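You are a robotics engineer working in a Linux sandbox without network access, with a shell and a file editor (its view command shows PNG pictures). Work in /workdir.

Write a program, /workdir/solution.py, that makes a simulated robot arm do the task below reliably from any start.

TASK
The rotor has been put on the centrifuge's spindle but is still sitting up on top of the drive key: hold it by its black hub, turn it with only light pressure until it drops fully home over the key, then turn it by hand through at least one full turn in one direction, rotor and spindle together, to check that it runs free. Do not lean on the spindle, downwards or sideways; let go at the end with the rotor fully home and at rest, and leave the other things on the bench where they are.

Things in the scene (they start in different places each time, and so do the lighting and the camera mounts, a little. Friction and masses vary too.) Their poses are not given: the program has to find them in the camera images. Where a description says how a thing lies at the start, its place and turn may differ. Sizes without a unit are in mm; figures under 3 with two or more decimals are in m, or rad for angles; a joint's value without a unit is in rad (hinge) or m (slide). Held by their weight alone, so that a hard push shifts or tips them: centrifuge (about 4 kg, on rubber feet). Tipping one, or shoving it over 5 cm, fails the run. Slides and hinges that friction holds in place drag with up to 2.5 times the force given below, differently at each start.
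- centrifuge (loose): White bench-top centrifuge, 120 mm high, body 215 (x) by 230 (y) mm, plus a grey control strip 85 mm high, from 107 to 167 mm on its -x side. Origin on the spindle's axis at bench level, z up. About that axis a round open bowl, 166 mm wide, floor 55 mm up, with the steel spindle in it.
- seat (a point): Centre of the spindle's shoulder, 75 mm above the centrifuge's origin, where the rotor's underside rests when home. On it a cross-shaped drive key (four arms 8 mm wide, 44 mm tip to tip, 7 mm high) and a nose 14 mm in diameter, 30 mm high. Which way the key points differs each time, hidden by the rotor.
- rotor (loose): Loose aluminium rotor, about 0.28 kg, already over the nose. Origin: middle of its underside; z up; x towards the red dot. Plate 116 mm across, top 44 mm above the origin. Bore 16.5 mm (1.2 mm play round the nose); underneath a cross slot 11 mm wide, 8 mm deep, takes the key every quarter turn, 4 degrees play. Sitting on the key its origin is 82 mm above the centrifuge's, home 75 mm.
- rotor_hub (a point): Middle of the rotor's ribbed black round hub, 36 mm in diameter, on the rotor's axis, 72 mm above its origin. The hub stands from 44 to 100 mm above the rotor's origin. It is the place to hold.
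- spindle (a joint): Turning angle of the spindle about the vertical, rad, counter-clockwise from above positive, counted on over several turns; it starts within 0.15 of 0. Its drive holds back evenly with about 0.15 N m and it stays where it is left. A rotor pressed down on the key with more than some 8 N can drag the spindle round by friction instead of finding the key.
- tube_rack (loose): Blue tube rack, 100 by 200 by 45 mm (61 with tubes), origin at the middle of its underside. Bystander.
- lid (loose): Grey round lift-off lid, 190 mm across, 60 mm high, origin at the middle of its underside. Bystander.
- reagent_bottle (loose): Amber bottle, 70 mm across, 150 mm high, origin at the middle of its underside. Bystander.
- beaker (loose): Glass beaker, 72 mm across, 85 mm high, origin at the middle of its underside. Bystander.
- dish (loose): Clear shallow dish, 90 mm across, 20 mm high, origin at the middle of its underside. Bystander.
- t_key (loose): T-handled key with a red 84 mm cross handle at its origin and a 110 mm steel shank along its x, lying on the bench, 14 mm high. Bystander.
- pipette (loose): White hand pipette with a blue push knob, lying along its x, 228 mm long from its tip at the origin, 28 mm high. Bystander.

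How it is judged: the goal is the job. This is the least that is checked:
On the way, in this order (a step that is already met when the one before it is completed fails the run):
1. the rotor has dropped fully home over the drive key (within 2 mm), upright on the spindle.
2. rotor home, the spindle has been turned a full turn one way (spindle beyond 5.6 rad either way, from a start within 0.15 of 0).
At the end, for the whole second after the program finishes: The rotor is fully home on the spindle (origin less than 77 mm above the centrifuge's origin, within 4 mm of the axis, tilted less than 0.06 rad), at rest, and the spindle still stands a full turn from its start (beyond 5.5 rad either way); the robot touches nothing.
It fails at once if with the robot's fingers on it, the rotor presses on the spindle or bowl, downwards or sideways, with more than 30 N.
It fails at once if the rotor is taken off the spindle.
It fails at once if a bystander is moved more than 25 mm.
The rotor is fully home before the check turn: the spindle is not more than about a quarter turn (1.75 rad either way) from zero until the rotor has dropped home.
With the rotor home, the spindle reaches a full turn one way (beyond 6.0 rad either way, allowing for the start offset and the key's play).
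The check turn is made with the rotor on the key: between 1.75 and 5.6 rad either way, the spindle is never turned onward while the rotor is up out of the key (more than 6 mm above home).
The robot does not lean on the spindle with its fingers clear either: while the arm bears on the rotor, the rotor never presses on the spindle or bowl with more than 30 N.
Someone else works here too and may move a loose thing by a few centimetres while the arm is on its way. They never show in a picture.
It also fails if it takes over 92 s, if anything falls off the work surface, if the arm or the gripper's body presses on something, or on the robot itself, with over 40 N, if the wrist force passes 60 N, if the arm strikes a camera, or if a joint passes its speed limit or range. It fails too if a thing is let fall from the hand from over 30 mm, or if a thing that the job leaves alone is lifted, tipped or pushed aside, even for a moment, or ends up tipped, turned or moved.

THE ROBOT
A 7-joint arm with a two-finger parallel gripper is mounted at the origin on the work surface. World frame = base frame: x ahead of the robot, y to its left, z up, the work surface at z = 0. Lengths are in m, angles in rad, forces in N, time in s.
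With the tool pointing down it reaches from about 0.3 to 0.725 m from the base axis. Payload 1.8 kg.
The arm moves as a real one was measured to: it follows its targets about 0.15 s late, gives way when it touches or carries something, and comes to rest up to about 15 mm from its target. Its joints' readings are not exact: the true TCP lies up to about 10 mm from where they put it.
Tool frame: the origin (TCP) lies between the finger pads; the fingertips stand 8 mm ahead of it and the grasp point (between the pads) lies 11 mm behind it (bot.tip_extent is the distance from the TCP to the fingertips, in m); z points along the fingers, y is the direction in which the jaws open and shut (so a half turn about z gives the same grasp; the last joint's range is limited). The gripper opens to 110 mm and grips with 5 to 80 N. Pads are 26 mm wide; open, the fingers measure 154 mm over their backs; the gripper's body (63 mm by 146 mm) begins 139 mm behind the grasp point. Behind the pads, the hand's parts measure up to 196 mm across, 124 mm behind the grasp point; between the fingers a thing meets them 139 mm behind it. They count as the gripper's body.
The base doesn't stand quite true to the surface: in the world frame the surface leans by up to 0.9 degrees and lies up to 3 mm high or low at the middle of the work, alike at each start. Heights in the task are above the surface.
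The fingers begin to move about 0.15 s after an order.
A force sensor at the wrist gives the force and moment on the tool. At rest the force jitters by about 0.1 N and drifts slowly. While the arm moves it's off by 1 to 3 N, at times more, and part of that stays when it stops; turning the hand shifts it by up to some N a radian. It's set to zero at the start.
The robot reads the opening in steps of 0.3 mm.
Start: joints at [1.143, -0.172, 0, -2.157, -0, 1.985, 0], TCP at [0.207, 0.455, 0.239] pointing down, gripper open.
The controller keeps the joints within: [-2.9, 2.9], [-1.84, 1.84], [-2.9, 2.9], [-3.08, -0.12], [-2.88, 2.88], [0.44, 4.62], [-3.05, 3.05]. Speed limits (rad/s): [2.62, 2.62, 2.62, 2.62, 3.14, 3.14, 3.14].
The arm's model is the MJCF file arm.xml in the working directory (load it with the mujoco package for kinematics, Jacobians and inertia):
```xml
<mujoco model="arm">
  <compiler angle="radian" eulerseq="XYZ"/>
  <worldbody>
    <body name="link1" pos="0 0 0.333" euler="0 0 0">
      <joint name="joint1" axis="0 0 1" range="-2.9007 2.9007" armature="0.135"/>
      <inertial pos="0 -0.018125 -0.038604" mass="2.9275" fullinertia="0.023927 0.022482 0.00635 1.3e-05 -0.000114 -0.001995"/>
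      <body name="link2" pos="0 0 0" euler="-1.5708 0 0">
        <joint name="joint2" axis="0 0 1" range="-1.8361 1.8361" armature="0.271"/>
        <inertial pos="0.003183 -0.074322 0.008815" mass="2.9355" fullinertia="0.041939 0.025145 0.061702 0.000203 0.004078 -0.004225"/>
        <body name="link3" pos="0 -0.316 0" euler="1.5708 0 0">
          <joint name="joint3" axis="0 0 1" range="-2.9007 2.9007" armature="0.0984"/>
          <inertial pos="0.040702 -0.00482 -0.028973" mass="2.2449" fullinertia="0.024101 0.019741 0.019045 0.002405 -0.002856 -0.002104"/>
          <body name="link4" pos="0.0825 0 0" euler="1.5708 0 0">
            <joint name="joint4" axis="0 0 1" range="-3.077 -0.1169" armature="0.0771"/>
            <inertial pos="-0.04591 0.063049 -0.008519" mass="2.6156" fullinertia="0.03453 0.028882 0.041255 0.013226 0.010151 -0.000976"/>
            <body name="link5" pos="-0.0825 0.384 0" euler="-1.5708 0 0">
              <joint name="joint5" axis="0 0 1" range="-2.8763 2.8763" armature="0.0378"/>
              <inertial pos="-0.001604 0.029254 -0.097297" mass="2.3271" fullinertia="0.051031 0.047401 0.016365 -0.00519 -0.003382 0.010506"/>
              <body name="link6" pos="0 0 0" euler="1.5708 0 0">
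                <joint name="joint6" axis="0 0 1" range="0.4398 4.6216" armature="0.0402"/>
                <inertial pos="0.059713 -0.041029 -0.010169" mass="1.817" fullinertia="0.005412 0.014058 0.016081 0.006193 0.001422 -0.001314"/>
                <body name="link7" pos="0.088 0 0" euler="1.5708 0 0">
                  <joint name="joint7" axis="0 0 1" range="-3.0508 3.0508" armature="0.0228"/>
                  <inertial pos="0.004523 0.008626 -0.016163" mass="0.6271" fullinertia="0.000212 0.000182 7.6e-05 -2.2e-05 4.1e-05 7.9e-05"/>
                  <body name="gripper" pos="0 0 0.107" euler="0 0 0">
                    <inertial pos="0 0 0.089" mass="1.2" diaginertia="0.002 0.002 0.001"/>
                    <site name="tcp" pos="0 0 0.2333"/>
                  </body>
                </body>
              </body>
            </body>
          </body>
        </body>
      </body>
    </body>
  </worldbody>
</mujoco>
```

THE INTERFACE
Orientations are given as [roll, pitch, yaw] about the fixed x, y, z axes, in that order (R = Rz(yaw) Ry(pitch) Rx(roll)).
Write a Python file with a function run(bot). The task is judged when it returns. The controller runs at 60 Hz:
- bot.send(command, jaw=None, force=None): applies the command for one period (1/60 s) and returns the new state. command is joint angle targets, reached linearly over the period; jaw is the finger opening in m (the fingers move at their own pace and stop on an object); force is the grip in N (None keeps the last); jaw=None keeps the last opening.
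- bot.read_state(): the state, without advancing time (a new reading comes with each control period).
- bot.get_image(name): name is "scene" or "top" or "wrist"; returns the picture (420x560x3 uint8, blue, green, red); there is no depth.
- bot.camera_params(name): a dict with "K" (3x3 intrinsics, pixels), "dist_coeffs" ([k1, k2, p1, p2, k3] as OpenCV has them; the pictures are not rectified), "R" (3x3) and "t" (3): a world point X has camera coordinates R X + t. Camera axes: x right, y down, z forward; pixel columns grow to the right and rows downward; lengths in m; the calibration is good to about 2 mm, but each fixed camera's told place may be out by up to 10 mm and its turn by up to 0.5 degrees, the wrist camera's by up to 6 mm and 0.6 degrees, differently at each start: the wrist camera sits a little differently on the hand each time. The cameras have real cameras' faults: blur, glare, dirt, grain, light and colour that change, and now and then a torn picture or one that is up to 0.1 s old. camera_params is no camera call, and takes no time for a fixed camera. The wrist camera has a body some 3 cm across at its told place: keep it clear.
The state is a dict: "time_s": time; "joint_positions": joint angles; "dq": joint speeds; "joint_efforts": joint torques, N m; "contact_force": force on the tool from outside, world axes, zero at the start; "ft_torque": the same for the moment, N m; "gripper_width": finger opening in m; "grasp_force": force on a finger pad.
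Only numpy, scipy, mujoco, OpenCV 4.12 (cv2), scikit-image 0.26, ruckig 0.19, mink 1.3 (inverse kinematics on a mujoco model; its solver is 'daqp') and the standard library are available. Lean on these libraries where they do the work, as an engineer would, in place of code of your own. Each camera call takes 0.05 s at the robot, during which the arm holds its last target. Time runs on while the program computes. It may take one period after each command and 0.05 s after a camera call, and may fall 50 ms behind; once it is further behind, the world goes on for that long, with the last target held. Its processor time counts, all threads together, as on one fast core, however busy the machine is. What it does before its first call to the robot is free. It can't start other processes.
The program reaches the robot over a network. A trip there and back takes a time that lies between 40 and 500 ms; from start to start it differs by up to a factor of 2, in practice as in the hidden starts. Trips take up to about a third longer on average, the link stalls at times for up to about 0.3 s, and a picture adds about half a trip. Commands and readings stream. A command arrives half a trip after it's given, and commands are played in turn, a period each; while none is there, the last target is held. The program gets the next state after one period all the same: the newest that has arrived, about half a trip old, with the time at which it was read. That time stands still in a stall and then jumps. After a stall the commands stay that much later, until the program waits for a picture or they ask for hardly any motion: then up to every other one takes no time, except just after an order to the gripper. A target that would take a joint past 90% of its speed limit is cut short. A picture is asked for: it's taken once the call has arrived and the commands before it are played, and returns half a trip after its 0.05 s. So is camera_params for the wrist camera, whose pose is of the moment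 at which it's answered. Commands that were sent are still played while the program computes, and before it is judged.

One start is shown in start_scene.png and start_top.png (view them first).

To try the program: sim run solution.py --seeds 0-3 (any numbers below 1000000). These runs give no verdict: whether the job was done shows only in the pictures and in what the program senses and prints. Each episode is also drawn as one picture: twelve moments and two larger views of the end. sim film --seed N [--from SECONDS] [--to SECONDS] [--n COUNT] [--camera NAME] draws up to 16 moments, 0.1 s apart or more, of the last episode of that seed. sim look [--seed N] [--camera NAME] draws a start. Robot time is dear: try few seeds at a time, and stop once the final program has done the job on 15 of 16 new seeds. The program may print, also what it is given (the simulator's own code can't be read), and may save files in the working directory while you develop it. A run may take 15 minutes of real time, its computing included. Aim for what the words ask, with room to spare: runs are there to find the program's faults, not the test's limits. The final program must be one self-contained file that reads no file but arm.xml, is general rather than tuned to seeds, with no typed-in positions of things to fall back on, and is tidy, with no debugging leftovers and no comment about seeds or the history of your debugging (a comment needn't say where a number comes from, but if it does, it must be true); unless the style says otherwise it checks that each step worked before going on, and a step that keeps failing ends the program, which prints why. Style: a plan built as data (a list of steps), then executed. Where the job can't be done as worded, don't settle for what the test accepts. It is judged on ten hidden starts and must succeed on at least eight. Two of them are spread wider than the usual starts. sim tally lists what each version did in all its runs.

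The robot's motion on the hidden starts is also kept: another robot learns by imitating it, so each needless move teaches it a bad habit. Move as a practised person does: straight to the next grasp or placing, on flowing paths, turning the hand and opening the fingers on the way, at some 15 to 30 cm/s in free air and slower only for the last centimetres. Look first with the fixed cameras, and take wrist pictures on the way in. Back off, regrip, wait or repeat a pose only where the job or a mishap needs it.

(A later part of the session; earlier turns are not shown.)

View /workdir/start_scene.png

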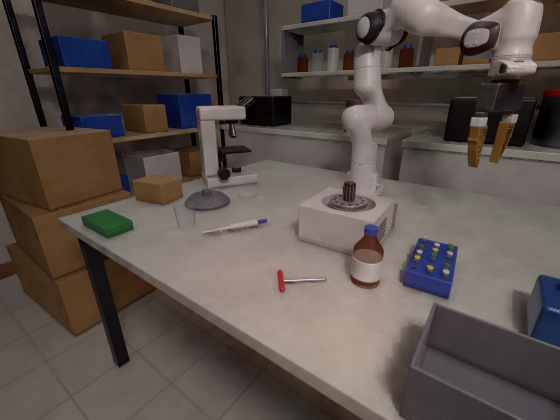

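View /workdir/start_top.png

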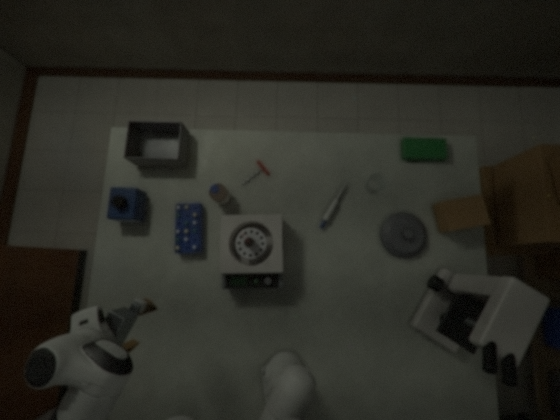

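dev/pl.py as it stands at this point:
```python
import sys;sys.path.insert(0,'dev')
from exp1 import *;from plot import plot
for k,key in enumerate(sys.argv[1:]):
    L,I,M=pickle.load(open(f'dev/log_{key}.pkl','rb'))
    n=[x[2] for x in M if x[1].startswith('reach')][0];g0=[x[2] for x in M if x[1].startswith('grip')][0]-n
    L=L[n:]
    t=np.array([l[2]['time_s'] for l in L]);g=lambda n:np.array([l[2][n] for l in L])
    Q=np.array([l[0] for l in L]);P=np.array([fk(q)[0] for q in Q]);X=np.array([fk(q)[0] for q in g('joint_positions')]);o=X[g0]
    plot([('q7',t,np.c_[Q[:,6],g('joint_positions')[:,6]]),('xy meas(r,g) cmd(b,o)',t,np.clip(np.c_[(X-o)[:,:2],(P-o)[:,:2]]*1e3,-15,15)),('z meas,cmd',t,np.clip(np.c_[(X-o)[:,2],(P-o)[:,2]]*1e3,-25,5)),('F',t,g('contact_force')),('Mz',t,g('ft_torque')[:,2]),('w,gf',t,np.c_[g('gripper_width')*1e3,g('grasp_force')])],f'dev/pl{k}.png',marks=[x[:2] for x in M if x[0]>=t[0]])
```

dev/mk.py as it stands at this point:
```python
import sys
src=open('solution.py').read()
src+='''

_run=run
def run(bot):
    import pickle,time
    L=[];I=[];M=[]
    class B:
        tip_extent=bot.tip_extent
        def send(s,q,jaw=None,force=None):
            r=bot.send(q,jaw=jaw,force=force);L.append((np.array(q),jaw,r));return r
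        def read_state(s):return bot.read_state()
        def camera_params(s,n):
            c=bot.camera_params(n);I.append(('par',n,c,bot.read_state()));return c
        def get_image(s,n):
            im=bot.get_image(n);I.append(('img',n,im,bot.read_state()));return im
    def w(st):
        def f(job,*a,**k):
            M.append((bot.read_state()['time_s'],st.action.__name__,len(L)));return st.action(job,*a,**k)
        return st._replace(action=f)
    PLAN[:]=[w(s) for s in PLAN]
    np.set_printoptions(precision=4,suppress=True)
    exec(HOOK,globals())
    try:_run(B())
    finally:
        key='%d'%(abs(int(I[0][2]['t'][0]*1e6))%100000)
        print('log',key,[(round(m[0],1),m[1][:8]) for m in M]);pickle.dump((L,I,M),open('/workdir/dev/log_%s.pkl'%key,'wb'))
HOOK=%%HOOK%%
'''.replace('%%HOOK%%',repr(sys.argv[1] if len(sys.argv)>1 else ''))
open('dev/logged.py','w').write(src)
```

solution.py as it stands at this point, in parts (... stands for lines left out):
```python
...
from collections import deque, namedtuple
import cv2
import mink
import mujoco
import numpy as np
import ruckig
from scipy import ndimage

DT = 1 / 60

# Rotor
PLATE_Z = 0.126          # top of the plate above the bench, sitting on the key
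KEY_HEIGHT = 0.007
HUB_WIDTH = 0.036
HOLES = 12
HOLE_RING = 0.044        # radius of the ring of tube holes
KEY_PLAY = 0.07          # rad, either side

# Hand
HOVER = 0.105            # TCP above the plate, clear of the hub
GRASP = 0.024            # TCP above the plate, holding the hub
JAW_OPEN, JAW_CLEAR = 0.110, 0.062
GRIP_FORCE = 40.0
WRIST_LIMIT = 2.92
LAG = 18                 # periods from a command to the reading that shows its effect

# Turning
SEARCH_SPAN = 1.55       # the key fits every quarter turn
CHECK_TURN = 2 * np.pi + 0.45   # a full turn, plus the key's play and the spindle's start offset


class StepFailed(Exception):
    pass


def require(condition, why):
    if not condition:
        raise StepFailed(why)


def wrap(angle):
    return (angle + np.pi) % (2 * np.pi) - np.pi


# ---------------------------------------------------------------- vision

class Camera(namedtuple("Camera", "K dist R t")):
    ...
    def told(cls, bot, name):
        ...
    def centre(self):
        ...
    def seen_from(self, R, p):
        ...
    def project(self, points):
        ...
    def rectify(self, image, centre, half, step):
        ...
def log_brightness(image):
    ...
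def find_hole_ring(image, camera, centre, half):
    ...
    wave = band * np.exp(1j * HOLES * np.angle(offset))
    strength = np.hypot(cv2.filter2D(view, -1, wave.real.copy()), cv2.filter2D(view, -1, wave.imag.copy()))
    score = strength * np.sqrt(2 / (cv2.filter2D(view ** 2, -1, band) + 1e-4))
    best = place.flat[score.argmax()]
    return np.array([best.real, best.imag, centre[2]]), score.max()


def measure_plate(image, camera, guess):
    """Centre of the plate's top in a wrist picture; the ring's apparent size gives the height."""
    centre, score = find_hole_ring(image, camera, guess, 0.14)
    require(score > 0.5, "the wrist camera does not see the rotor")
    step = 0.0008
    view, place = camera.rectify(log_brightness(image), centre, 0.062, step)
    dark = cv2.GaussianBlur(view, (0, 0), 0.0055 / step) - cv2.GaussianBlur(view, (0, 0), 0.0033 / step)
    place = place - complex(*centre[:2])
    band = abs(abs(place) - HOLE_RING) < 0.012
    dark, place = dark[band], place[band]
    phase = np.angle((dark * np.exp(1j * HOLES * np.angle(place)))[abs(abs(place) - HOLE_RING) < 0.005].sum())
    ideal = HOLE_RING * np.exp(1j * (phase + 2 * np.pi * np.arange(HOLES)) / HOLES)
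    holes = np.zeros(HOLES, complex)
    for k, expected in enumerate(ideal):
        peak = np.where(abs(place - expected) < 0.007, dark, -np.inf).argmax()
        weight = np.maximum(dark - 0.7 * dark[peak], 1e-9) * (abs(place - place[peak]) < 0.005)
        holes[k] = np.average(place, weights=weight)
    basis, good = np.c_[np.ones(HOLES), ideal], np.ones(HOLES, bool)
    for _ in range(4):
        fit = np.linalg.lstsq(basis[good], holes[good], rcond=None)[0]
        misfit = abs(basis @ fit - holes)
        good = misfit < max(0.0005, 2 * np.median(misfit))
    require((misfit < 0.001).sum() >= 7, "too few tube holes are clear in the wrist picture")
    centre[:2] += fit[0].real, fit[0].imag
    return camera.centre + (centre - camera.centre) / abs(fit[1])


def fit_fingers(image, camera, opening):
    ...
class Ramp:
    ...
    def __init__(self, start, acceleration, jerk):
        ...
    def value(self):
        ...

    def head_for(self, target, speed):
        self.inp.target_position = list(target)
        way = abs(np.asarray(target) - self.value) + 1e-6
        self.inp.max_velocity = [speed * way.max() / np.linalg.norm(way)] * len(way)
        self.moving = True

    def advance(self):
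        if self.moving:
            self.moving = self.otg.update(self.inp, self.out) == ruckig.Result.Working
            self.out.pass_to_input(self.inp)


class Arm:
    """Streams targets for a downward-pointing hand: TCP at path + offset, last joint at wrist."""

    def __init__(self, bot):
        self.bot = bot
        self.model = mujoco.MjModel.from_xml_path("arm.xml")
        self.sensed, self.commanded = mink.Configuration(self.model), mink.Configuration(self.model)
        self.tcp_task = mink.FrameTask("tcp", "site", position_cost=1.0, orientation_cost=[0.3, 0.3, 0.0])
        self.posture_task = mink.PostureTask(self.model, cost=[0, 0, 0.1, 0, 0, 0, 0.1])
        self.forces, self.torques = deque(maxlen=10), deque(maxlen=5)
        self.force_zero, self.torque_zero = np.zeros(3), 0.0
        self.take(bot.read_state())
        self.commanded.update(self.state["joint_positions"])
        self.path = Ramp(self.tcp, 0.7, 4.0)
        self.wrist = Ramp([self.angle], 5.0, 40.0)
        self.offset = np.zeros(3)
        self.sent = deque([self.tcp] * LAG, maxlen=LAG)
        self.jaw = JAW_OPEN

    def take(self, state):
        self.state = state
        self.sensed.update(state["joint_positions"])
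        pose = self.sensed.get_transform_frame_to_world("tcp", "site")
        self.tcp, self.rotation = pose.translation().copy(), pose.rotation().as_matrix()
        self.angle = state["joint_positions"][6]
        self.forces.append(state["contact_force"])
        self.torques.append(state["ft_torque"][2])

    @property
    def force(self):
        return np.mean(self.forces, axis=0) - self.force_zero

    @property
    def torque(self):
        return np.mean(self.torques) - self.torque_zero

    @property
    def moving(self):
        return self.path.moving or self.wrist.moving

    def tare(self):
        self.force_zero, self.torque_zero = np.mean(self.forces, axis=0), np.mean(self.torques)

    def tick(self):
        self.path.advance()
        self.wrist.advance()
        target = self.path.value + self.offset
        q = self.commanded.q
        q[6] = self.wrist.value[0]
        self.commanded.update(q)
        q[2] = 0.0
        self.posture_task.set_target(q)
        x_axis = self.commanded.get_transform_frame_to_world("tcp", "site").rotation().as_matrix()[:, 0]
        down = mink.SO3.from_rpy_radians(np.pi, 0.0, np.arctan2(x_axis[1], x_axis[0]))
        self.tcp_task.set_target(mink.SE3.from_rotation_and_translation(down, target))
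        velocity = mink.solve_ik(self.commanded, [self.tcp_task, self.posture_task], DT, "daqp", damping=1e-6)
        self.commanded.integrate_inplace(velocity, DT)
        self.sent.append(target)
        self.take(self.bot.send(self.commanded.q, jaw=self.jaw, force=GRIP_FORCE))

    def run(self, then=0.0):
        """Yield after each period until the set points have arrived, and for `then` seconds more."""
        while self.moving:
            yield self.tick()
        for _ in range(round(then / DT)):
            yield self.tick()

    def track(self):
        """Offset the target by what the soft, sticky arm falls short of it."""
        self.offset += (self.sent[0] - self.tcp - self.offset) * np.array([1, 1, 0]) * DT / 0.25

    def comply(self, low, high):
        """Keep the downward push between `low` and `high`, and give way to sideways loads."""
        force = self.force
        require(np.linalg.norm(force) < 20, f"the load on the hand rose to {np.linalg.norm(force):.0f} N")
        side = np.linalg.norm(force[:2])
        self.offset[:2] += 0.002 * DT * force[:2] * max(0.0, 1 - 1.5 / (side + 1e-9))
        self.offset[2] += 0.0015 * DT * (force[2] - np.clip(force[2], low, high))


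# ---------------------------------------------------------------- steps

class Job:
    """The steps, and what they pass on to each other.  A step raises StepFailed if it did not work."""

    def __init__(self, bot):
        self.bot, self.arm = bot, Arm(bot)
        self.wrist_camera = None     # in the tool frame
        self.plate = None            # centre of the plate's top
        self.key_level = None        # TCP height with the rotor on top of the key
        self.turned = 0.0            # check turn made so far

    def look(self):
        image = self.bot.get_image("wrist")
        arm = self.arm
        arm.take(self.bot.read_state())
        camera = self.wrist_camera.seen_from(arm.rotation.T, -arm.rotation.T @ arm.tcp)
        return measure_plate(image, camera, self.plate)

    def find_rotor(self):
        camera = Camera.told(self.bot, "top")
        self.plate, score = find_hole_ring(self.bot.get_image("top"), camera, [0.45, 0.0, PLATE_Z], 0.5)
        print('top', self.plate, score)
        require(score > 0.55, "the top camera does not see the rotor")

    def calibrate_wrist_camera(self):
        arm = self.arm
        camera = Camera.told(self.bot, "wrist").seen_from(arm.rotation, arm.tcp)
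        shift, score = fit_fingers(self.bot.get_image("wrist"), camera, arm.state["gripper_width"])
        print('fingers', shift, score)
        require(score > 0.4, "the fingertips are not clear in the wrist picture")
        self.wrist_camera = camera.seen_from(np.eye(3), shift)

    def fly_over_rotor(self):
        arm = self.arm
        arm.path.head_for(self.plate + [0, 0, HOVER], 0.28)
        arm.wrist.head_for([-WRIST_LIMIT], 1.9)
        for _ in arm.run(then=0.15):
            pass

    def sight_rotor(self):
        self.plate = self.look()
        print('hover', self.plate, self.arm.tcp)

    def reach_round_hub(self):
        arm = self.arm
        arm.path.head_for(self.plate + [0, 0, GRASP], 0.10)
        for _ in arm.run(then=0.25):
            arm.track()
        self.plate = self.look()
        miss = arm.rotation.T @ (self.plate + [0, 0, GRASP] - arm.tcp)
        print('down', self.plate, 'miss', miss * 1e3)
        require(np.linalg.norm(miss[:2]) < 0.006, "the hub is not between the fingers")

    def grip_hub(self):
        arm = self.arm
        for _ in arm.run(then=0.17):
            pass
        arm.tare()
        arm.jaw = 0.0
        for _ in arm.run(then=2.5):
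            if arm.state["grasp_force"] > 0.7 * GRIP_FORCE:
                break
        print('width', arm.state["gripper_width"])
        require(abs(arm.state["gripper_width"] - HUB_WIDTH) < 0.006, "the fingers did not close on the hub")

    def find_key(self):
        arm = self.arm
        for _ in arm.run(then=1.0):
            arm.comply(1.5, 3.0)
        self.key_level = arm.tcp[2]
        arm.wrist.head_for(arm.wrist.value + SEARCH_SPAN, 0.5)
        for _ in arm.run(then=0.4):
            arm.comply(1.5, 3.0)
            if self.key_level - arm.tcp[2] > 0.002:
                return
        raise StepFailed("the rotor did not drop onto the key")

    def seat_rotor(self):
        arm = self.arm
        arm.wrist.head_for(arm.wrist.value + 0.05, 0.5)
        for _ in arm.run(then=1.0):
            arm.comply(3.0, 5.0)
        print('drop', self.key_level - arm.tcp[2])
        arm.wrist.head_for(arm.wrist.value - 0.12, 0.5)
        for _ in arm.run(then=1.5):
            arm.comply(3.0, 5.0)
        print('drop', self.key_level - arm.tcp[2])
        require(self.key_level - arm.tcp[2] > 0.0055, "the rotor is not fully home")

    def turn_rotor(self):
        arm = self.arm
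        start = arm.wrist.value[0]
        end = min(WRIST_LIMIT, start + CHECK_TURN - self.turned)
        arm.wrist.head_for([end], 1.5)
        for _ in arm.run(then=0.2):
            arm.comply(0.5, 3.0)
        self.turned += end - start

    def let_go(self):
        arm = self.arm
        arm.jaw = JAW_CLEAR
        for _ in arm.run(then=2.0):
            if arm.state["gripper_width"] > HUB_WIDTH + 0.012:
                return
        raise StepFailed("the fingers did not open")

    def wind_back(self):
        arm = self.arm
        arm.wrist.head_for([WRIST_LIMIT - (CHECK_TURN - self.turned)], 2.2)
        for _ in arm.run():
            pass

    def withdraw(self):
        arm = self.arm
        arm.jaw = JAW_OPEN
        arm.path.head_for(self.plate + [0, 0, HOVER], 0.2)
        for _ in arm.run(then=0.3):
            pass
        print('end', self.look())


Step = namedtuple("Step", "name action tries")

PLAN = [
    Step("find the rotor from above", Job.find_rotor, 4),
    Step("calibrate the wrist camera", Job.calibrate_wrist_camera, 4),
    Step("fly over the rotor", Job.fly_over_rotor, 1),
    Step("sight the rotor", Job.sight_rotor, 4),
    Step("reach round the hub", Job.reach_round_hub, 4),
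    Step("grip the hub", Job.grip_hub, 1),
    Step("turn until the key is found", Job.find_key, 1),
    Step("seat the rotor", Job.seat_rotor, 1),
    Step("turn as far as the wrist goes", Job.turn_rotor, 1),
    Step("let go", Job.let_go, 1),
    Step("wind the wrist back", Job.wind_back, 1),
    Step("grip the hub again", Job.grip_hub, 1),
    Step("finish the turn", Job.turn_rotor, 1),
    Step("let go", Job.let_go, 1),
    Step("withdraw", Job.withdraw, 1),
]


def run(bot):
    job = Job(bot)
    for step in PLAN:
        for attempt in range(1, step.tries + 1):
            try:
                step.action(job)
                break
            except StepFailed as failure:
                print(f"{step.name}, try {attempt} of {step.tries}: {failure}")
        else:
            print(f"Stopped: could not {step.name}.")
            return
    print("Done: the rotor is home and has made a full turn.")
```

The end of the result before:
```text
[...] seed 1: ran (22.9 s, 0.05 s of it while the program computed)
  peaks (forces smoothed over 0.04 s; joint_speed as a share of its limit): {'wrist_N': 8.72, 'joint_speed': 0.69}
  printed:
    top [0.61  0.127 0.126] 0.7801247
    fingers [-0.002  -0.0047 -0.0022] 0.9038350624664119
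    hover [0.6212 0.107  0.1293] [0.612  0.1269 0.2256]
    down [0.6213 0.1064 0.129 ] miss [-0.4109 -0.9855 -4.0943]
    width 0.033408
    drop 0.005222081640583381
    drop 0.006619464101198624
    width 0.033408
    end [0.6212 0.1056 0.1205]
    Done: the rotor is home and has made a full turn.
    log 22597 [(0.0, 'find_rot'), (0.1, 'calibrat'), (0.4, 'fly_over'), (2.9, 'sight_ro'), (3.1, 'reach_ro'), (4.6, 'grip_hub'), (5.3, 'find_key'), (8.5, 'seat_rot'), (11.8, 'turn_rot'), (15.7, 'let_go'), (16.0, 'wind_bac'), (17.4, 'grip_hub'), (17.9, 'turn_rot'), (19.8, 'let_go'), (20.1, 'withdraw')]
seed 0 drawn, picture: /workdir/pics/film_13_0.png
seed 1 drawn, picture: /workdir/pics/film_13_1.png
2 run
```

```bash
cd /workdir; python dev/pl.py 5333 22597
```

View /workdir/dev/pl0.png

View /workdir/dev/pl1.png

View /workdir/pics/film_13_0.png

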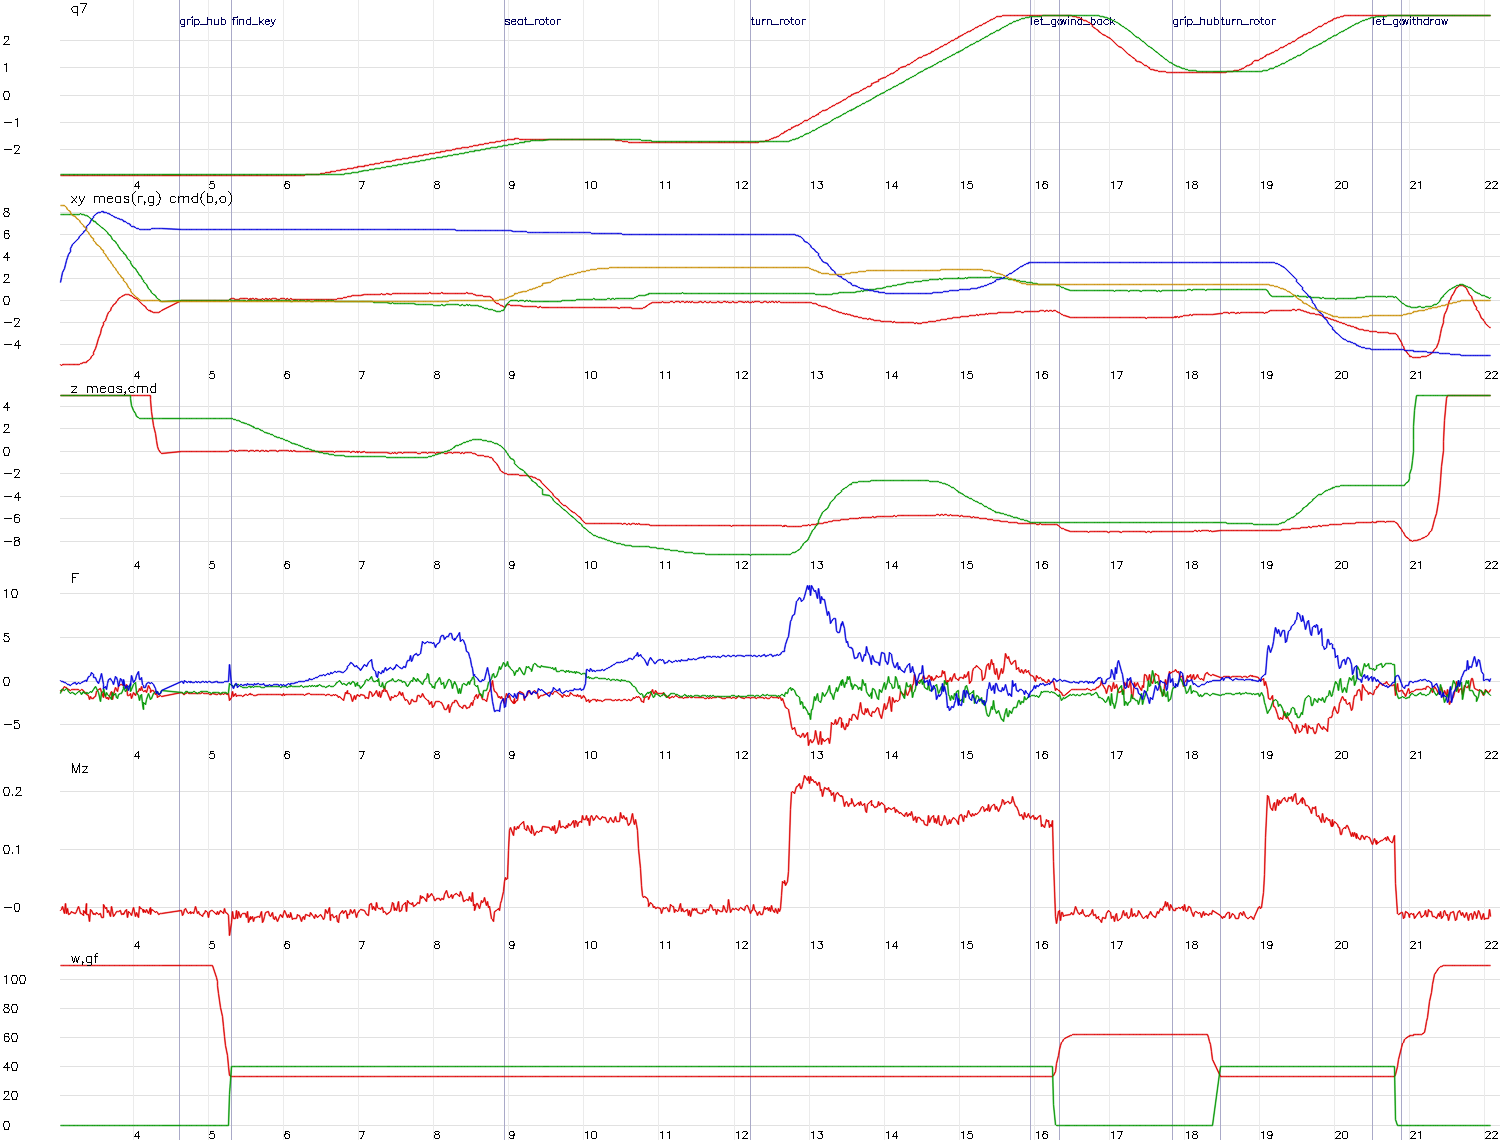

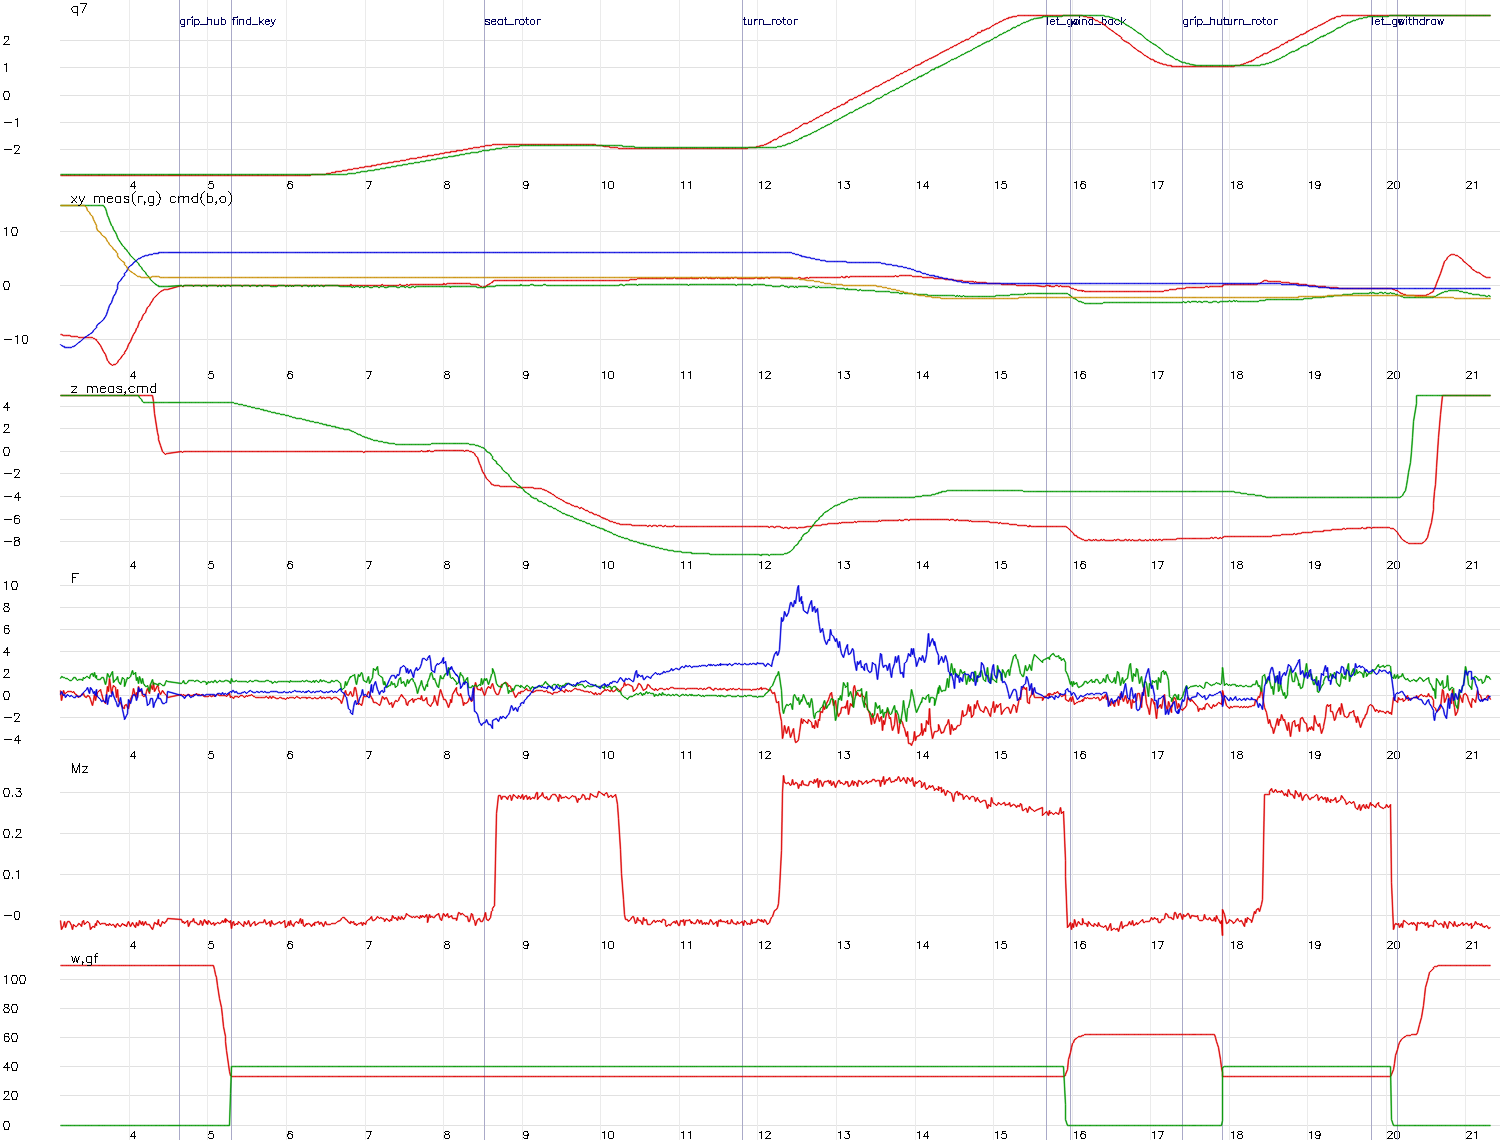

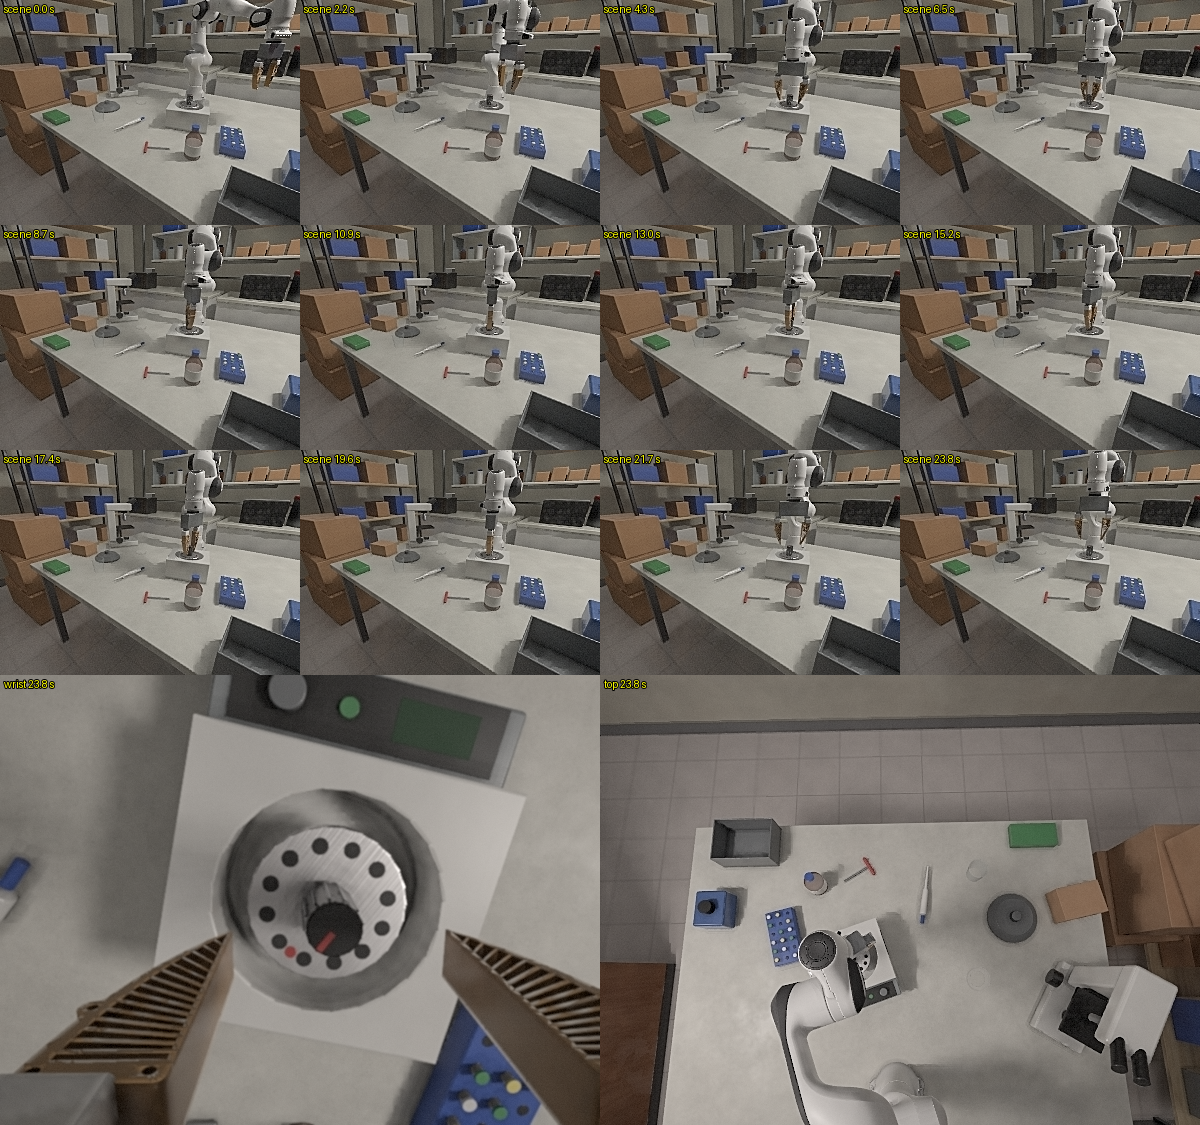

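```bash
cd /workdir; cat > dev/edit.py <<'E'
s=open('solution.py').read()
def rep(a,b):
    global s
    assert s.count(a)==1,a
    s=s.replace(a,b)
rep(s[s.index('# Rotor\n'):s.index('class StepFailed')],'''# Rotor
PLATE_Z = 0.126          # top of the plate above the bench, sitting on the key
KEY_HEIGHT = 0.007
HUB_WIDTH, HUB_HEIGHT = 0.036, 0.056
HOLES = 12
HOLE_RING = 0.044        # radius of the ring of tube holes

# Hand
HOVER = 0.105            # TCP above the plate, clear of the hub
GRASP = 0.026            # TCP above the plate, holding the hub
JAW_OPEN, JAW_CLEAR = 0.110, 0.062
LIGHT_GRIP, FIRM_GRIP = 18.0, 40.0
WRIST_LIMIT = 2.92
LAG = 18                 # periods from a command to the reading that shows its effect

# Turning
SEARCH_SPAN = 1.55       # the key fits every quarter turn
FULL_TURN = 2 * np.pi + 0.2      # of the rotor, so that the spindle makes one despite the key's play
CHECK_TURN = FULL_TURN + 0.25

# How the hand bears on the rotor.  The arm is a spring with sticky joints, so a target `lift` above
# the hand sets the push roughly; the force sensor then keeps it between `low` and `high` (N).
Touch = namedtuple("Touch", "lift low high")
SEARCHING = Touch(0.0005, 0.5, 2.5)
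SEATING = Touch(-0.003, 3.0, 5.0)
TURNING = Touch(0.002, -1.5, 4.0)


''')
rep('''def measure_plate(image, camera, guess):
    """Centre of the plate's top in a wrist picture; the ring's apparent size gives the height."""
    centre, score = find_hole_ring(image, camera, guess, 0.14)
    require(score > 0.5, "the wrist camera does not see the rotor")
''','''def measure_plate(image, camera, centre):
    """Refine the centre of the plate's top hole by hole; the ring's apparent size gives the height."""
''')
rep('''    centre[:2] += fit[0].real, fit[0].imag
    return camera.centre + (centre - camera.centre) / abs(fit[1])
''','''    centre = centre + [fit[0].real, fit[0].imag, 0]
    return camera.centre + (centre - camera.centre) / abs(fit[1])


def measure_heading(image, camera, plate):
    """Direction of the red stripe on top of the hub, counted clockwise like the wrist."""
    view, place = camera.rectify(image.astype(np.float32), plate + [0, 0, HUB_HEIGHT], HUB_WIDTH / 2, 0.0006)
    place = place - complex(*plate[:2])
    red = cv2.GaussianBlur(view[..., 2] - view[..., :2].mean(axis=2), (0, 0), 1.5)
    top = abs(place) < HUB_WIDTH / 2
    red, place = red[top] - np.median(red[top]), place[top]
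    return -np.angle((np.maximum(red - 0.5 * red.max(), 0) * place).sum())
''')
s=s[:s.index('class Arm:')]+'''class Arm:
    """Streams targets for a downward-pointing hand: TCP at `path`, last joint at `wrist`.

    `offset` is added to the target: x, y, z, and the lean of the tool axis towards x and y.
    """

    def __init__(self, bot):
        self.bot = bot
        model = mujoco.MjModel.from_xml_path("arm.xml")
        self.sensed, self.commanded = mink.Configuration(model), mink.Configuration(model)
        self.tcp_task = mink.FrameTask("tcp", "site", position_cost=1.0, orientation_cost=[0.3, 0.3, 0.0])
        self.posture_task = mink.PostureTask(model, cost=[0, 0, 0.1, 0, 0, 0, 0.1])
        self.loads, self.load_zero = deque(maxlen=10), np.zeros(4)
        self.take(bot.read_state())
        self.commanded.update(self.state["joint_positions"])
        self.path = Ramp(self.tcp, 0.7, 4.0)
        self.wrist = Ramp([self.angle], 5.0, 40.0)
        self.offset = np.zeros(5)
        self.sent = deque([np.r_[self.tcp, 0, 0]], maxlen=LAG)
        self.jaw, self.grip = JAW_OPEN, LIGHT_GRIP

    def take(self, state):
        self.state = state
        self.sensed.update(state["joint_positions"])
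        pose = self.sensed.get_transform_frame_to_world("tcp", "site")
        self.tcp, self.rotation = pose.translation().copy(), pose.rotation().as_matrix()
        self.angle, self.opening = state["joint_positions"][6], state["gripper_width"]
        self.loads.append(np.r_[state["contact_force"], state["ft_torque"][2]])
        load = np.mean(self.loads, axis=0) - self.load_zero
        self.force, self.torque = load[:3], load[3]

    def tare(self):
        self.load_zero = np.mean(self.loads, axis=0)

    def tick(self):
        self.path.advance()
        self.wrist.advance()
        target = np.r_[self.path.value, 0, 0] + self.offset
        q = self.commanded.q
        q[6] = self.wrist.value[0]
        self.commanded.update(q)
        q[2] = 0.0
        self.posture_task.set_target(q)
        yaw = self.commanded.get_transform_frame_to_world("tcp", "site").rotation().compute_yaw_radians()
        down = mink.SO3.exp(np.array([target[4], -target[3], 0.0])) @ mink.SO3.from_rpy_radians(np.pi, 0.0, yaw)
        self.tcp_task.set_target(mink.SE3.from_rotation_and_translation(down, target[:3]))
        velocity = mink.solve_ik(self.commanded, [self.tcp_task, self.posture_task], DT, "daqp", damping=1e-6)
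        self.commanded.integrate_inplace(velocity, DT)
        self.sent.append(target)
        self.take(self.bot.send(self.commanded.q, jaw=self.jaw, force=self.grip))

    def periods(self, then=0.0):
        """Yield after each period until the set points have arrived, and for `then` seconds more."""
        while self.path.moving or self.wrist.moving:
            yield self.tick()
        for _ in range(round(then / DT)):
            yield self.tick()

    def finish(self, then=0.0):
        for _ in self.periods(then):
            pass

    def track(self):
        """Offset the target by what the arm falls short of it, sideways and in lean."""
        shortfall = self.sent[0] - np.r_[self.tcp, self.rotation[:2, 2]]
        self.offset += (shortfall - self.offset) * [1, 1, 0, 1, 1] * DT / 0.25

    def bear(self, touch):
        """Start to bear on what the hand holds."""
        self.path.head_for(np.r_[self.path.value[:2], self.tcp[2] + touch.lift - self.offset[2]], 0.03)

    def comply(self, touch):
        """Keep the downward push within bounds, and give way to sideways loads."""
        force = self.force
        require(np.linalg.norm(force) < 20, f"the load on the hand rose to {np.linalg.norm(force):.0f} N")
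        side = np.linalg.norm(force[:2])
        self.offset[:2] += 0.0015 * DT * force[:2] * (1 - 2.0 / max(side, 2.0))
        self.offset[2] += 0.0015 * DT * (force[2] - np.clip(force[2], touch.low, touch.high))


# ---------------------------------------------------------------- steps

class Job:
    """The steps, and what they pass on to each other.  A step raises StepFailed if it did not work."""

    def __init__(self, bot):
        self.bot, self.arm = bot, Arm(bot)
        self.wrist_camera = None     # in the tool frame
        self.plate = None            # centre of the plate's top, as last seen
        self.heading = None          # of the rotor, as last seen
        self.plate_on_key = None     # the plate's height before seating
        self.hand_on_key = None      # TCP height, holding the rotor on top of the key
        self.heading_in_hand = None  # rotor heading less wrist angle, in the first grip
        self.home_heading = None     # of the rotor when it came home
        self.turned = 0.0            # check turn made since

    def look(self):
        arm = self.arm
        image = self.bot.get_image("wrist")
        arm.take(self.bot.read_state())
        camera = self.wrist_camera.seen_from(arm.rotation.T, -arm.rotation.T @ arm.tcp)
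        centre, score = find_hole_ring(image, camera, self.plate, 0.12)
        print('look', centre, score)
        require(score > 0.45, "the wrist camera does not see the rotor")
        self.plate = measure_plate(image, camera, centre)
        self.heading = measure_heading(image, camera, self.plate)

    def find_rotor(self):
        camera = Camera.told(self.bot, "top")
        middle_of_reach = [0.45, 0.0, PLATE_Z]
        self.plate, score = find_hole_ring(self.bot.get_image("top"), camera, middle_of_reach, 0.5)
        print('top', self.plate, score)
        require(score > 0.53, "the top camera does not see the rotor")

    def calibrate_wrist_camera(self):
        """The camera sits a little off its told place; the fingertips in its view show by how much."""
        arm = self.arm
        camera = Camera.told(self.bot, "wrist").seen_from(arm.rotation, arm.tcp)
        shift, score = fit_fingers(self.bot.get_image("wrist"), camera, arm.opening)
        print('fingers', shift, score)
        require(score > 0.4, "the fingertips are not clear in the wrist picture")
        self.wrist_camera = camera.seen_from(np.eye(3), shift)

    def fly_over_rotor(self):
        arm = self.arm
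        arm.path.head_for(self.plate + [0, 0, HOVER], 0.28)
        arm.wrist.head_for([-WRIST_LIMIT], 1.9)
        arm.finish(then=0.15)

    def clear_view(self):
        """Rise and shift so that the fingers do not hide the rotor."""
        arm = self.arm
        arm.path.head_for(self.plate + [0, 0, HOVER + 0.03] - 0.06 * arm.rotation[:, 0], 0.2)
        arm.finish(then=0.2)

    def sight_rotor(self):
        self.look()
        print('hover', self.plate, self.arm.tcp)
        self.plate_on_key = self.plate[2]

    def reach_round_hub(self):
        arm = self.arm
        goal = self.plate + [0, 0, GRASP]
        if np.linalg.norm((goal - arm.tcp)[:2]) > 0.035:
            arm.path.head_for(np.r_[goal[:2], min(arm.tcp[2], self.plate[2] + HOVER)], 0.2)
            for _ in arm.periods():
                if np.linalg.norm((goal - arm.path.value)[:2]) < 0.015:
                    break
        arm.tare()
        arm.path.head_for(goal, 0.14)
        for _ in arm.periods(then=0.25):
            arm.track()
            require(arm.force[2] < 7, "the fingers met something on the way down")
        for _ in arm.periods(then=1.5):
            if np.linalg.norm((goal - arm.tcp)[:2]) < 0.003:
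                break
            arm.track()
        self.look()
        miss = self.plate + [0, 0, GRASP] - arm.tcp
        print('down', self.plate, 'miss', arm.rotation.T @ miss * 1e3, 'lean', arm.rotation[:2,2]*57)
        require(np.linalg.norm(miss[:2]) < 0.005 and abs(miss[2]) < 0.01, "the hub is not between the fingers")

    def rise_if_blocked(self):
        if self.arm.force[2] > 5:
            self.withdraw()
            self.look()

    def grip_hub(self):
        arm = self.arm
        arm.jaw, arm.grip = 0.0, LIGHT_GRIP
        for _ in arm.periods(then=2.5):
            if arm.opening > HUB_WIDTH + 0.015:
                arm.tare()
            if arm.state["grasp_force"] > 0.7 * LIGHT_GRIP and arm.opening < HUB_WIDTH + 0.003:
                break
        print('width', arm.opening)
        require(abs(arm.opening - HUB_WIDTH) < 0.007, "the fingers did not close on the hub")
        if self.hand_on_key is None:
            self.hand_on_key, self.heading_in_hand = arm.tcp[2], self.heading - arm.angle

    @property
    def drop(self):
        return self.hand_on_key - self.arm.tcp[2]

    def find_key(self):
        """Turn under light pressure until the rotor sinks; a further try goes back the other way, slower."""
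        arm = self.arm
        start = arm.wrist.value[0]
        direction, speed = (1, 0.5) if start < SEARCH_SPAN / 2 - WRIST_LIMIT else (-1, 0.3)
        arm.bear(SEARCHING)
        arm.wrist.head_for([max(start + direction * SEARCH_SPAN, -WRIST_LIMIT)], speed)
        for _ in arm.periods(then=0.5):
            arm.comply(SEARCHING)
            if self.drop > 0.0018:
                arm.wrist.halt()
                return
        raise StepFailed("the rotor did not sink over the key")

    def seat_rotor(self):
        arm = self.arm
        arm.bear(SEATING)
        for _ in arm.periods(then=2.0):
            arm.comply(SEATING)
            if self.drop > KEY_HEIGHT - 0.0015 and arm.force[2] > 0.5:
                self.home_heading = self.heading_in_hand + arm.angle
                print('drop', self.drop)
                return
        raise StepFailed(f"the rotor has sunk only {self.drop * 1000:.1f} mm")

    def ease_off_key(self):
        """Turn back within the key's play, so that the key's flank no longer holds the rotor up."""
        arm = self.arm
        arm.wrist.head_for([max(arm.wrist.value[0] - np.copysign(0.1, arm.torque), -WRIST_LIMIT)], 0.5)

    def turn_rotor(self):
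        arm = self.arm
        start, level, torques = arm.angle, arm.tcp[2], []
        arm.grip = FIRM_GRIP
        arm.bear(TURNING)
        arm.wrist.head_for([min(WRIST_LIMIT, start + CHECK_TURN - self.turned)], 1.5)
        for _ in arm.periods(then=0.1):
            arm.comply(TURNING)
            torques.append(arm.torque)
            require(arm.torque < 1.0, "the spindle does not run free")
            require(arm.tcp[2] - level < 0.004, "the rotor is riding up the key")
        self.turned += arm.wrist.value[0] - start
        print('torque', np.median(torques), np.percentile(torques, 75))
        require(np.percentile(torques, 75) > 0.05, "the spindle is not turning with the rotor")

    def open_fingers(self, opening):
        arm = self.arm
        arm.jaw = opening
        for _ in arm.periods(then=2.0):
            if arm.opening > HUB_WIDTH + 0.004:
                return
        raise StepFailed("the fingers did not open")

    def loosen(self):
        self.open_fingers(JAW_CLEAR)

    def let_go(self):
        self.open_fingers(JAW_OPEN)

    def wind_back(self):
        self.arm.wrist.head_for([WRIST_LIMIT - (CHECK_TURN - self.turned)], 2.2)
        self.arm.finish()

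    def withdraw(self):
        arm = self.arm
        arm.path.head_for(np.r_[arm.path.value[:2], self.plate[2] + HOVER], 0.2)
        arm.finish(then=0.25)

    def inspect(self):
        self.look()
        sunk = self.plate_on_key - self.plate[2]
        slip = wrap(self.home_heading + self.turned - self.heading)
        print('sunk', sunk, 'slip', slip)
        require(sunk > KEY_HEIGHT / 2, f"the rotor looks only {sunk * 1000:.1f} mm lower than at the start")
        self.turned -= slip

    def check_full_turn(self):
        require(self.turned > FULL_TURN, f"the rotor has turned only {np.degrees(self.turned):.0f} degrees")

    def stand_down(self):
        """Leave the hand open and clear after a failure."""
        arm = self.arm
        arm.wrist.halt()
        arm.path.halt()
        arm.jaw = JAW_OPEN
        arm.finish(then=0.5)
        if self.wrist_camera is not None:
            self.withdraw()


# ---------------------------------------------------------------- plan

# A step gets `tries` attempts; the actions in `recover` come before each further attempt.
Step = namedtuple("Step", "name action tries recover", defaults=(1, ()))

PLAN = [
    Step("find the rotor from above", Job.find_rotor, 4),
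    Step("calibrate the wrist camera", Job.calibrate_wrist_camera, 4),
    Step("fly over the rotor", Job.fly_over_rotor),
    Step("sight the rotor", Job.sight_rotor, 4, [Job.clear_view]),
    Step("reach round the hub", Job.reach_round_hub, 4, [Job.rise_if_blocked]),
    Step("grip the hub", Job.grip_hub, 2, [Job.let_go, Job.withdraw, Job.look, Job.reach_round_hub]),
    Step("find the key", Job.find_key, 4),
    Step("press the rotor home", Job.seat_rotor, 4, [Job.ease_off_key]),
    Step("turn as far as the wrist goes", Job.turn_rotor),
    Step("loosen the fingers", Job.loosen),
    Step("wind the wrist back", Job.wind_back),
    Step("grip the hub again", Job.grip_hub, 2, [Job.let_go, Job.withdraw, Job.look, Job.reach_round_hub]),
    Step("finish the turn", Job.turn_rotor),
    Step("let go", Job.let_go),
    Step("withdraw", Job.withdraw),
    Step("see that the rotor is home", Job.inspect, 3),
    Step("confirm the full turn", Job.check_full_turn, 3,
         [Job.wind_back, Job.reach_round_hub, Job.grip_hub, Job.turn_rotor, Job.let_go, Job.withdraw, Job.inspect]),
]


def perform(job, step):
    for attempt in range(step.tries):
        try:
            for action in step.recover if attempt else ():
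                action(job)
            step.action(job)
            return True
        except StepFailed as failure:
            print(f"{step.name}, try {attempt + 1} of {step.tries}: {failure}")
    return False


def run(bot):
    job = Job(bot)
    for step in PLAN:
        if not perform(job, step):
            print(f"Stopped: could not {step.name}.")
            job.stand_down()
            return
    print(f"Done: the rotor is home and was then turned {np.degrees(job.turned):.0f} degrees.")
'''
rep('''        self.inp.target_position = list(target)
''','''        self.inp.control_interface = ruckig.ControlInterface.Position
        self.inp.target_position = list(target)
''')
rep('''    def advance(self):''','''    def halt(self):
        self.inp.control_interface = ruckig.ControlInterface.Velocity

    def advance(self):''')
open('solution.py','w').write(s)
E
python dev/edit.py && python dev/mk.py && sim run dev/logged.py --seeds 0,2,3,4
```

```text
seed 0: ran (24.3 s, 0.05 s of it while the program computed)
  peaks (forces smoothed over 0.04 s; joint_speed as a share of its limit): {'wrist_N': 9.6, 'joint_speed': 0.7}
  printed:
    top [0.439 0.142 0.126] 0.7428331
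    fingers [-0.0029  0.0007 -0.0021] 0.750390988682526
    look [0.436 0.133 0.126] 0.7512671
    hover [0.4362 0.1331 0.1286] [0.4315 0.1412 0.2271]
    look [0.4362 0.1331 0.1286] 0.65150064
    down [0.4359 0.1347 0.1276] miss [ 3.0272  0.4453 -3.0819] lean [-0.0492  0.1217]
    width 0.03393
    drop 0.0071401542765175685
    torque 0.192759260917817 0.21396099820838502
    width 0.03393
    torque 0.16549564943069367 0.16828789761269453
    look [0.4359 0.1317 0.1276] 0.6920262
    sunk 0.008562319187203404 slip 0.24718269989246622
    confirm the full turn, try 1 of 3: the rotor has turned only 370 degrees
    look [0.4361 0.1369 0.12  ] 0.66397595
    down [0.4369 0.1365 0.118 ] miss [ 0.2074  3.9293 -2.1159] lean [-0.4469 -0.4054]
    width 0.034191
    torque -0.00339359778067321 0.08137742932977593
    look [0.4369 0.1335 0.118 ] 0.7214161
    sunk 0.0075006728050616145 slip 0.07914671552443409
    Done: the rotor is home and was then turned 380 degrees.
    log 5333 [(0.0, 'find_rot'), (0.2, 'calibrat'), (0.6, 'fly_over'), (2.8, 'sight_ro'), (3.0, 'reach_ro'), (4.5, 'grip_hub'), (5.0, 'find_key'), (7.6, 'seat_rot'), (8.2, 'turn_rot'), (11.7, 'loosen'), (12.1, 'wind_bac'), (13.7, 'grip_hub'), (14.1, 'turn_rot'), (16.1, 'let_go'), (16.4, 'withdraw'), (17.5, 'inspect'), (17.8, 'check_fu'), (22.9, 'check_fu')]
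seed 2: ran (23.72 s)
  peaks (forces smoothed over 0.04 s; joint_speed as a share of its limit): {'wrist_N': 8.36, 'joint_speed': 0.69}
  printed:
    top [0.436 0.013 0.126] 0.74167037
    fingers [-0.0042  0.0005  0.    ] 0.7487444356135879
    look [0.43  0.007 0.126] 0.7395613
    hover [0.43   0.0078 0.1291] [0.4295 0.0143 0.2266]
    look [0.43   0.0078 0.1291] 0.7068428
    down [0.43   0.0075 0.1279] miss [ 1.9956 -1.77   -2.4821] lean [-0.0301  0.128 ]
    width 0.03393
    drop 0.007223789121962115
    torque 0.2768108357574085 0.28817838883259783
    width 0.033669
    torque 0.26546149882489706 0.27106709158936154
    look [0.427  0.0075 0.1279] 0.7052159
    sunk 0.0074277618413156055 slip 0.31390474983078676
    confirm the full turn, try 1 of 3: the rotor has turned only 367 degrees
    look [0.4301 0.0079 0.1217] 0.6289246
    down [0.431  0.0087 0.1214] miss [ 0.7192  2.2491 -5.9514] lean [-0.2974 -0.3052]
    width 0.03393
    torque 0.007924344816799838 0.21261050847718393
    look [0.428  0.0087 0.1214] 0.7203724
    sunk 0.00808270854997728 slip 0.10366401598794539
    Done: the rotor is home and was then turned 379 degrees.
    log 48164 [(0.0, 'find_rot'), (0.2, 'calibrat'), (0.5, 'fly_over'), (2.9, 'sight_ro'), (3.1, 'reach_ro'), (4.5, 'grip_hub'), (5.0, 'find_key'), (7.2, 'seat_rot'), (7.9, 'turn_rot'), (11.6, 'loosen'), (11.9, 'wind_bac'), (13.4, 'grip_hub'), (13.8, 'turn_rot'), (15.7, 'let_go'), (16.0, 'withdraw'), (17.1, 'inspect'), (17.3, 'check_fu'), (22.4, 'check_fu')]
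seed 3: ran (23.13 s, 0.05 s of it while the program computed)
  peaks (forces smoothed over 0.04 s; joint_speed as a share of its limit): {'wrist_N': 7.51, 'joint_speed': 0.69}
  printed:
    top [0.514 0.187 0.126] 0.7463253
    fingers [ 0.0002 -0.0007 -0.0033] 0.7851823824720047
    look [0.52  0.187 0.126] 0.72028184
    hover [0.5186 0.1873 0.1281] [0.5113 0.1872 0.2263]
    look [0.5186 0.1873 0.1281] 0.6000522
    down [0.518  0.1884 0.1283] miss [ 3.2965  0.5763 -4.6059] lean [-0.1367 -0.0947]
    width 0.03393
    drop 0.007337710115978391
    torque 0.3136523468719917 0.3335515047070738
    width 0.03393
    torque 0.3012205180474207 0.3064066968928708
    look [0.515  0.1854 0.1283] 0.67825526
    sunk 0.007981398443162258 slip 0.2664955547625638
    confirm the full turn, try 1 of 3: the rotor has turned only 369 degrees
    look [0.5182 0.1906 0.1201] 0.6668694
    down [0.5184 0.1896 0.1202] miss [ 1.3738  2.1838 -6.5973] lean [-0.3043 -0.1676]
    width 0.03393
    torque 0.01557549879360207 0.17819424153782606
    look [0.5184 0.1866 0.1202] 0.7198061
    sunk 0.008047352094099791 slip 0.0768253085301609
    Done: the rotor is home and was then turned 380 degrees.
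    log 13998 [(0.0, 'find_rot'), (0.1, 'calibrat'), (0.4, 'fly_over'), (2.6, 'sight_ro'), (2.8, 'reach_ro'), (4.2, 'grip_hub'), (4.7, 'find_key'), (6.8, 'seat_rot'), (7.3, 'turn_rot'), (11.0, 'loosen'), (11.3, 'wind_bac'), (12.8, 'grip_hub'), (13.2, 'turn_rot'), (14.9, 'let_go'), (15.4, 'withdraw'), (16.6, 'inspect'), (16.8, 'check_fu'), (21.7, 'check_fu')]
seed 4: ran (19.64 s, 0.05 s of it while the program computed)
  peaks (forces smoothed over 0.04 s; joint_speed as a share of its limit): {'wrist_N': 6.72, 'joint_speed': 0.69}
  printed:
    top [0.559 0.049 0.126] 0.76991385
    fingers [ 0.0017 -0.0005  0.0036] 0.8408283883814692
    look [0.571 0.043 0.126] 0.7504351
    hover [0.5696 0.0422 0.129 ] [0.5592 0.0483 0.2253]
    look [0.5696 0.0422 0.129 ] 0.72190773
    down [0.5696 0.0413 0.1287] miss [ 5.4306 -0.4832 -2.4752] lean [ 0.1337 -0.0857]
    reach round the hub, try 1 of 4: the hub is not between the fingers
    look [0.5666 0.0413 0.1287] 0.69543225
    down [0.5676 0.0412 0.1292] miss [ 2.807   0.2391 -5.2595] lean [-0.1246 -0.1017]
    width 0.03393
    drop 0.00732581016115319
    torque 0.16830092157215992 0.18572365437761734
    width 0.03393
    torque 0.15397013386814865 0.15718720616166743
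    look [0.5676 0.0412 0.1292] 0.70898664
    sunk 0.008299072619669168 slip 0.150153203095984
    Done: the rotor is home and was then turned 376 degrees.
    log 58339 [(0.0, 'find_rot'), (0.2, 'calibrat'), (0.6, 'fly_over'), (3.1, 'sight_ro'), (3.3, 'reach_ro'), (5.0, 'reach_ro'), (6.0, 'grip_hub'), (6.5, 'find_key'), (8.3, 'seat_rot'), (8.9, 'turn_rot'), (12.7, 'loosen'), (13.1, 'wind_bac'), (14.4, 'grip_hub'), (14.8, 'turn_rot'), (16.5, 'let_go'), (16.8, 'withdraw'), (18.0, 'inspect'), (18.2, 'check_fu')]
seed 0 drawn, picture: /workdir/pics/film_17_0.png
seed 2 drawn, picture: /workdir/pics/film_17_2.png
seed 3 drawn, picture: /workdir/pics/film_17_3.png
seed 4 drawn, picture: /workdir/pics/film_17_4.png
4 run
```

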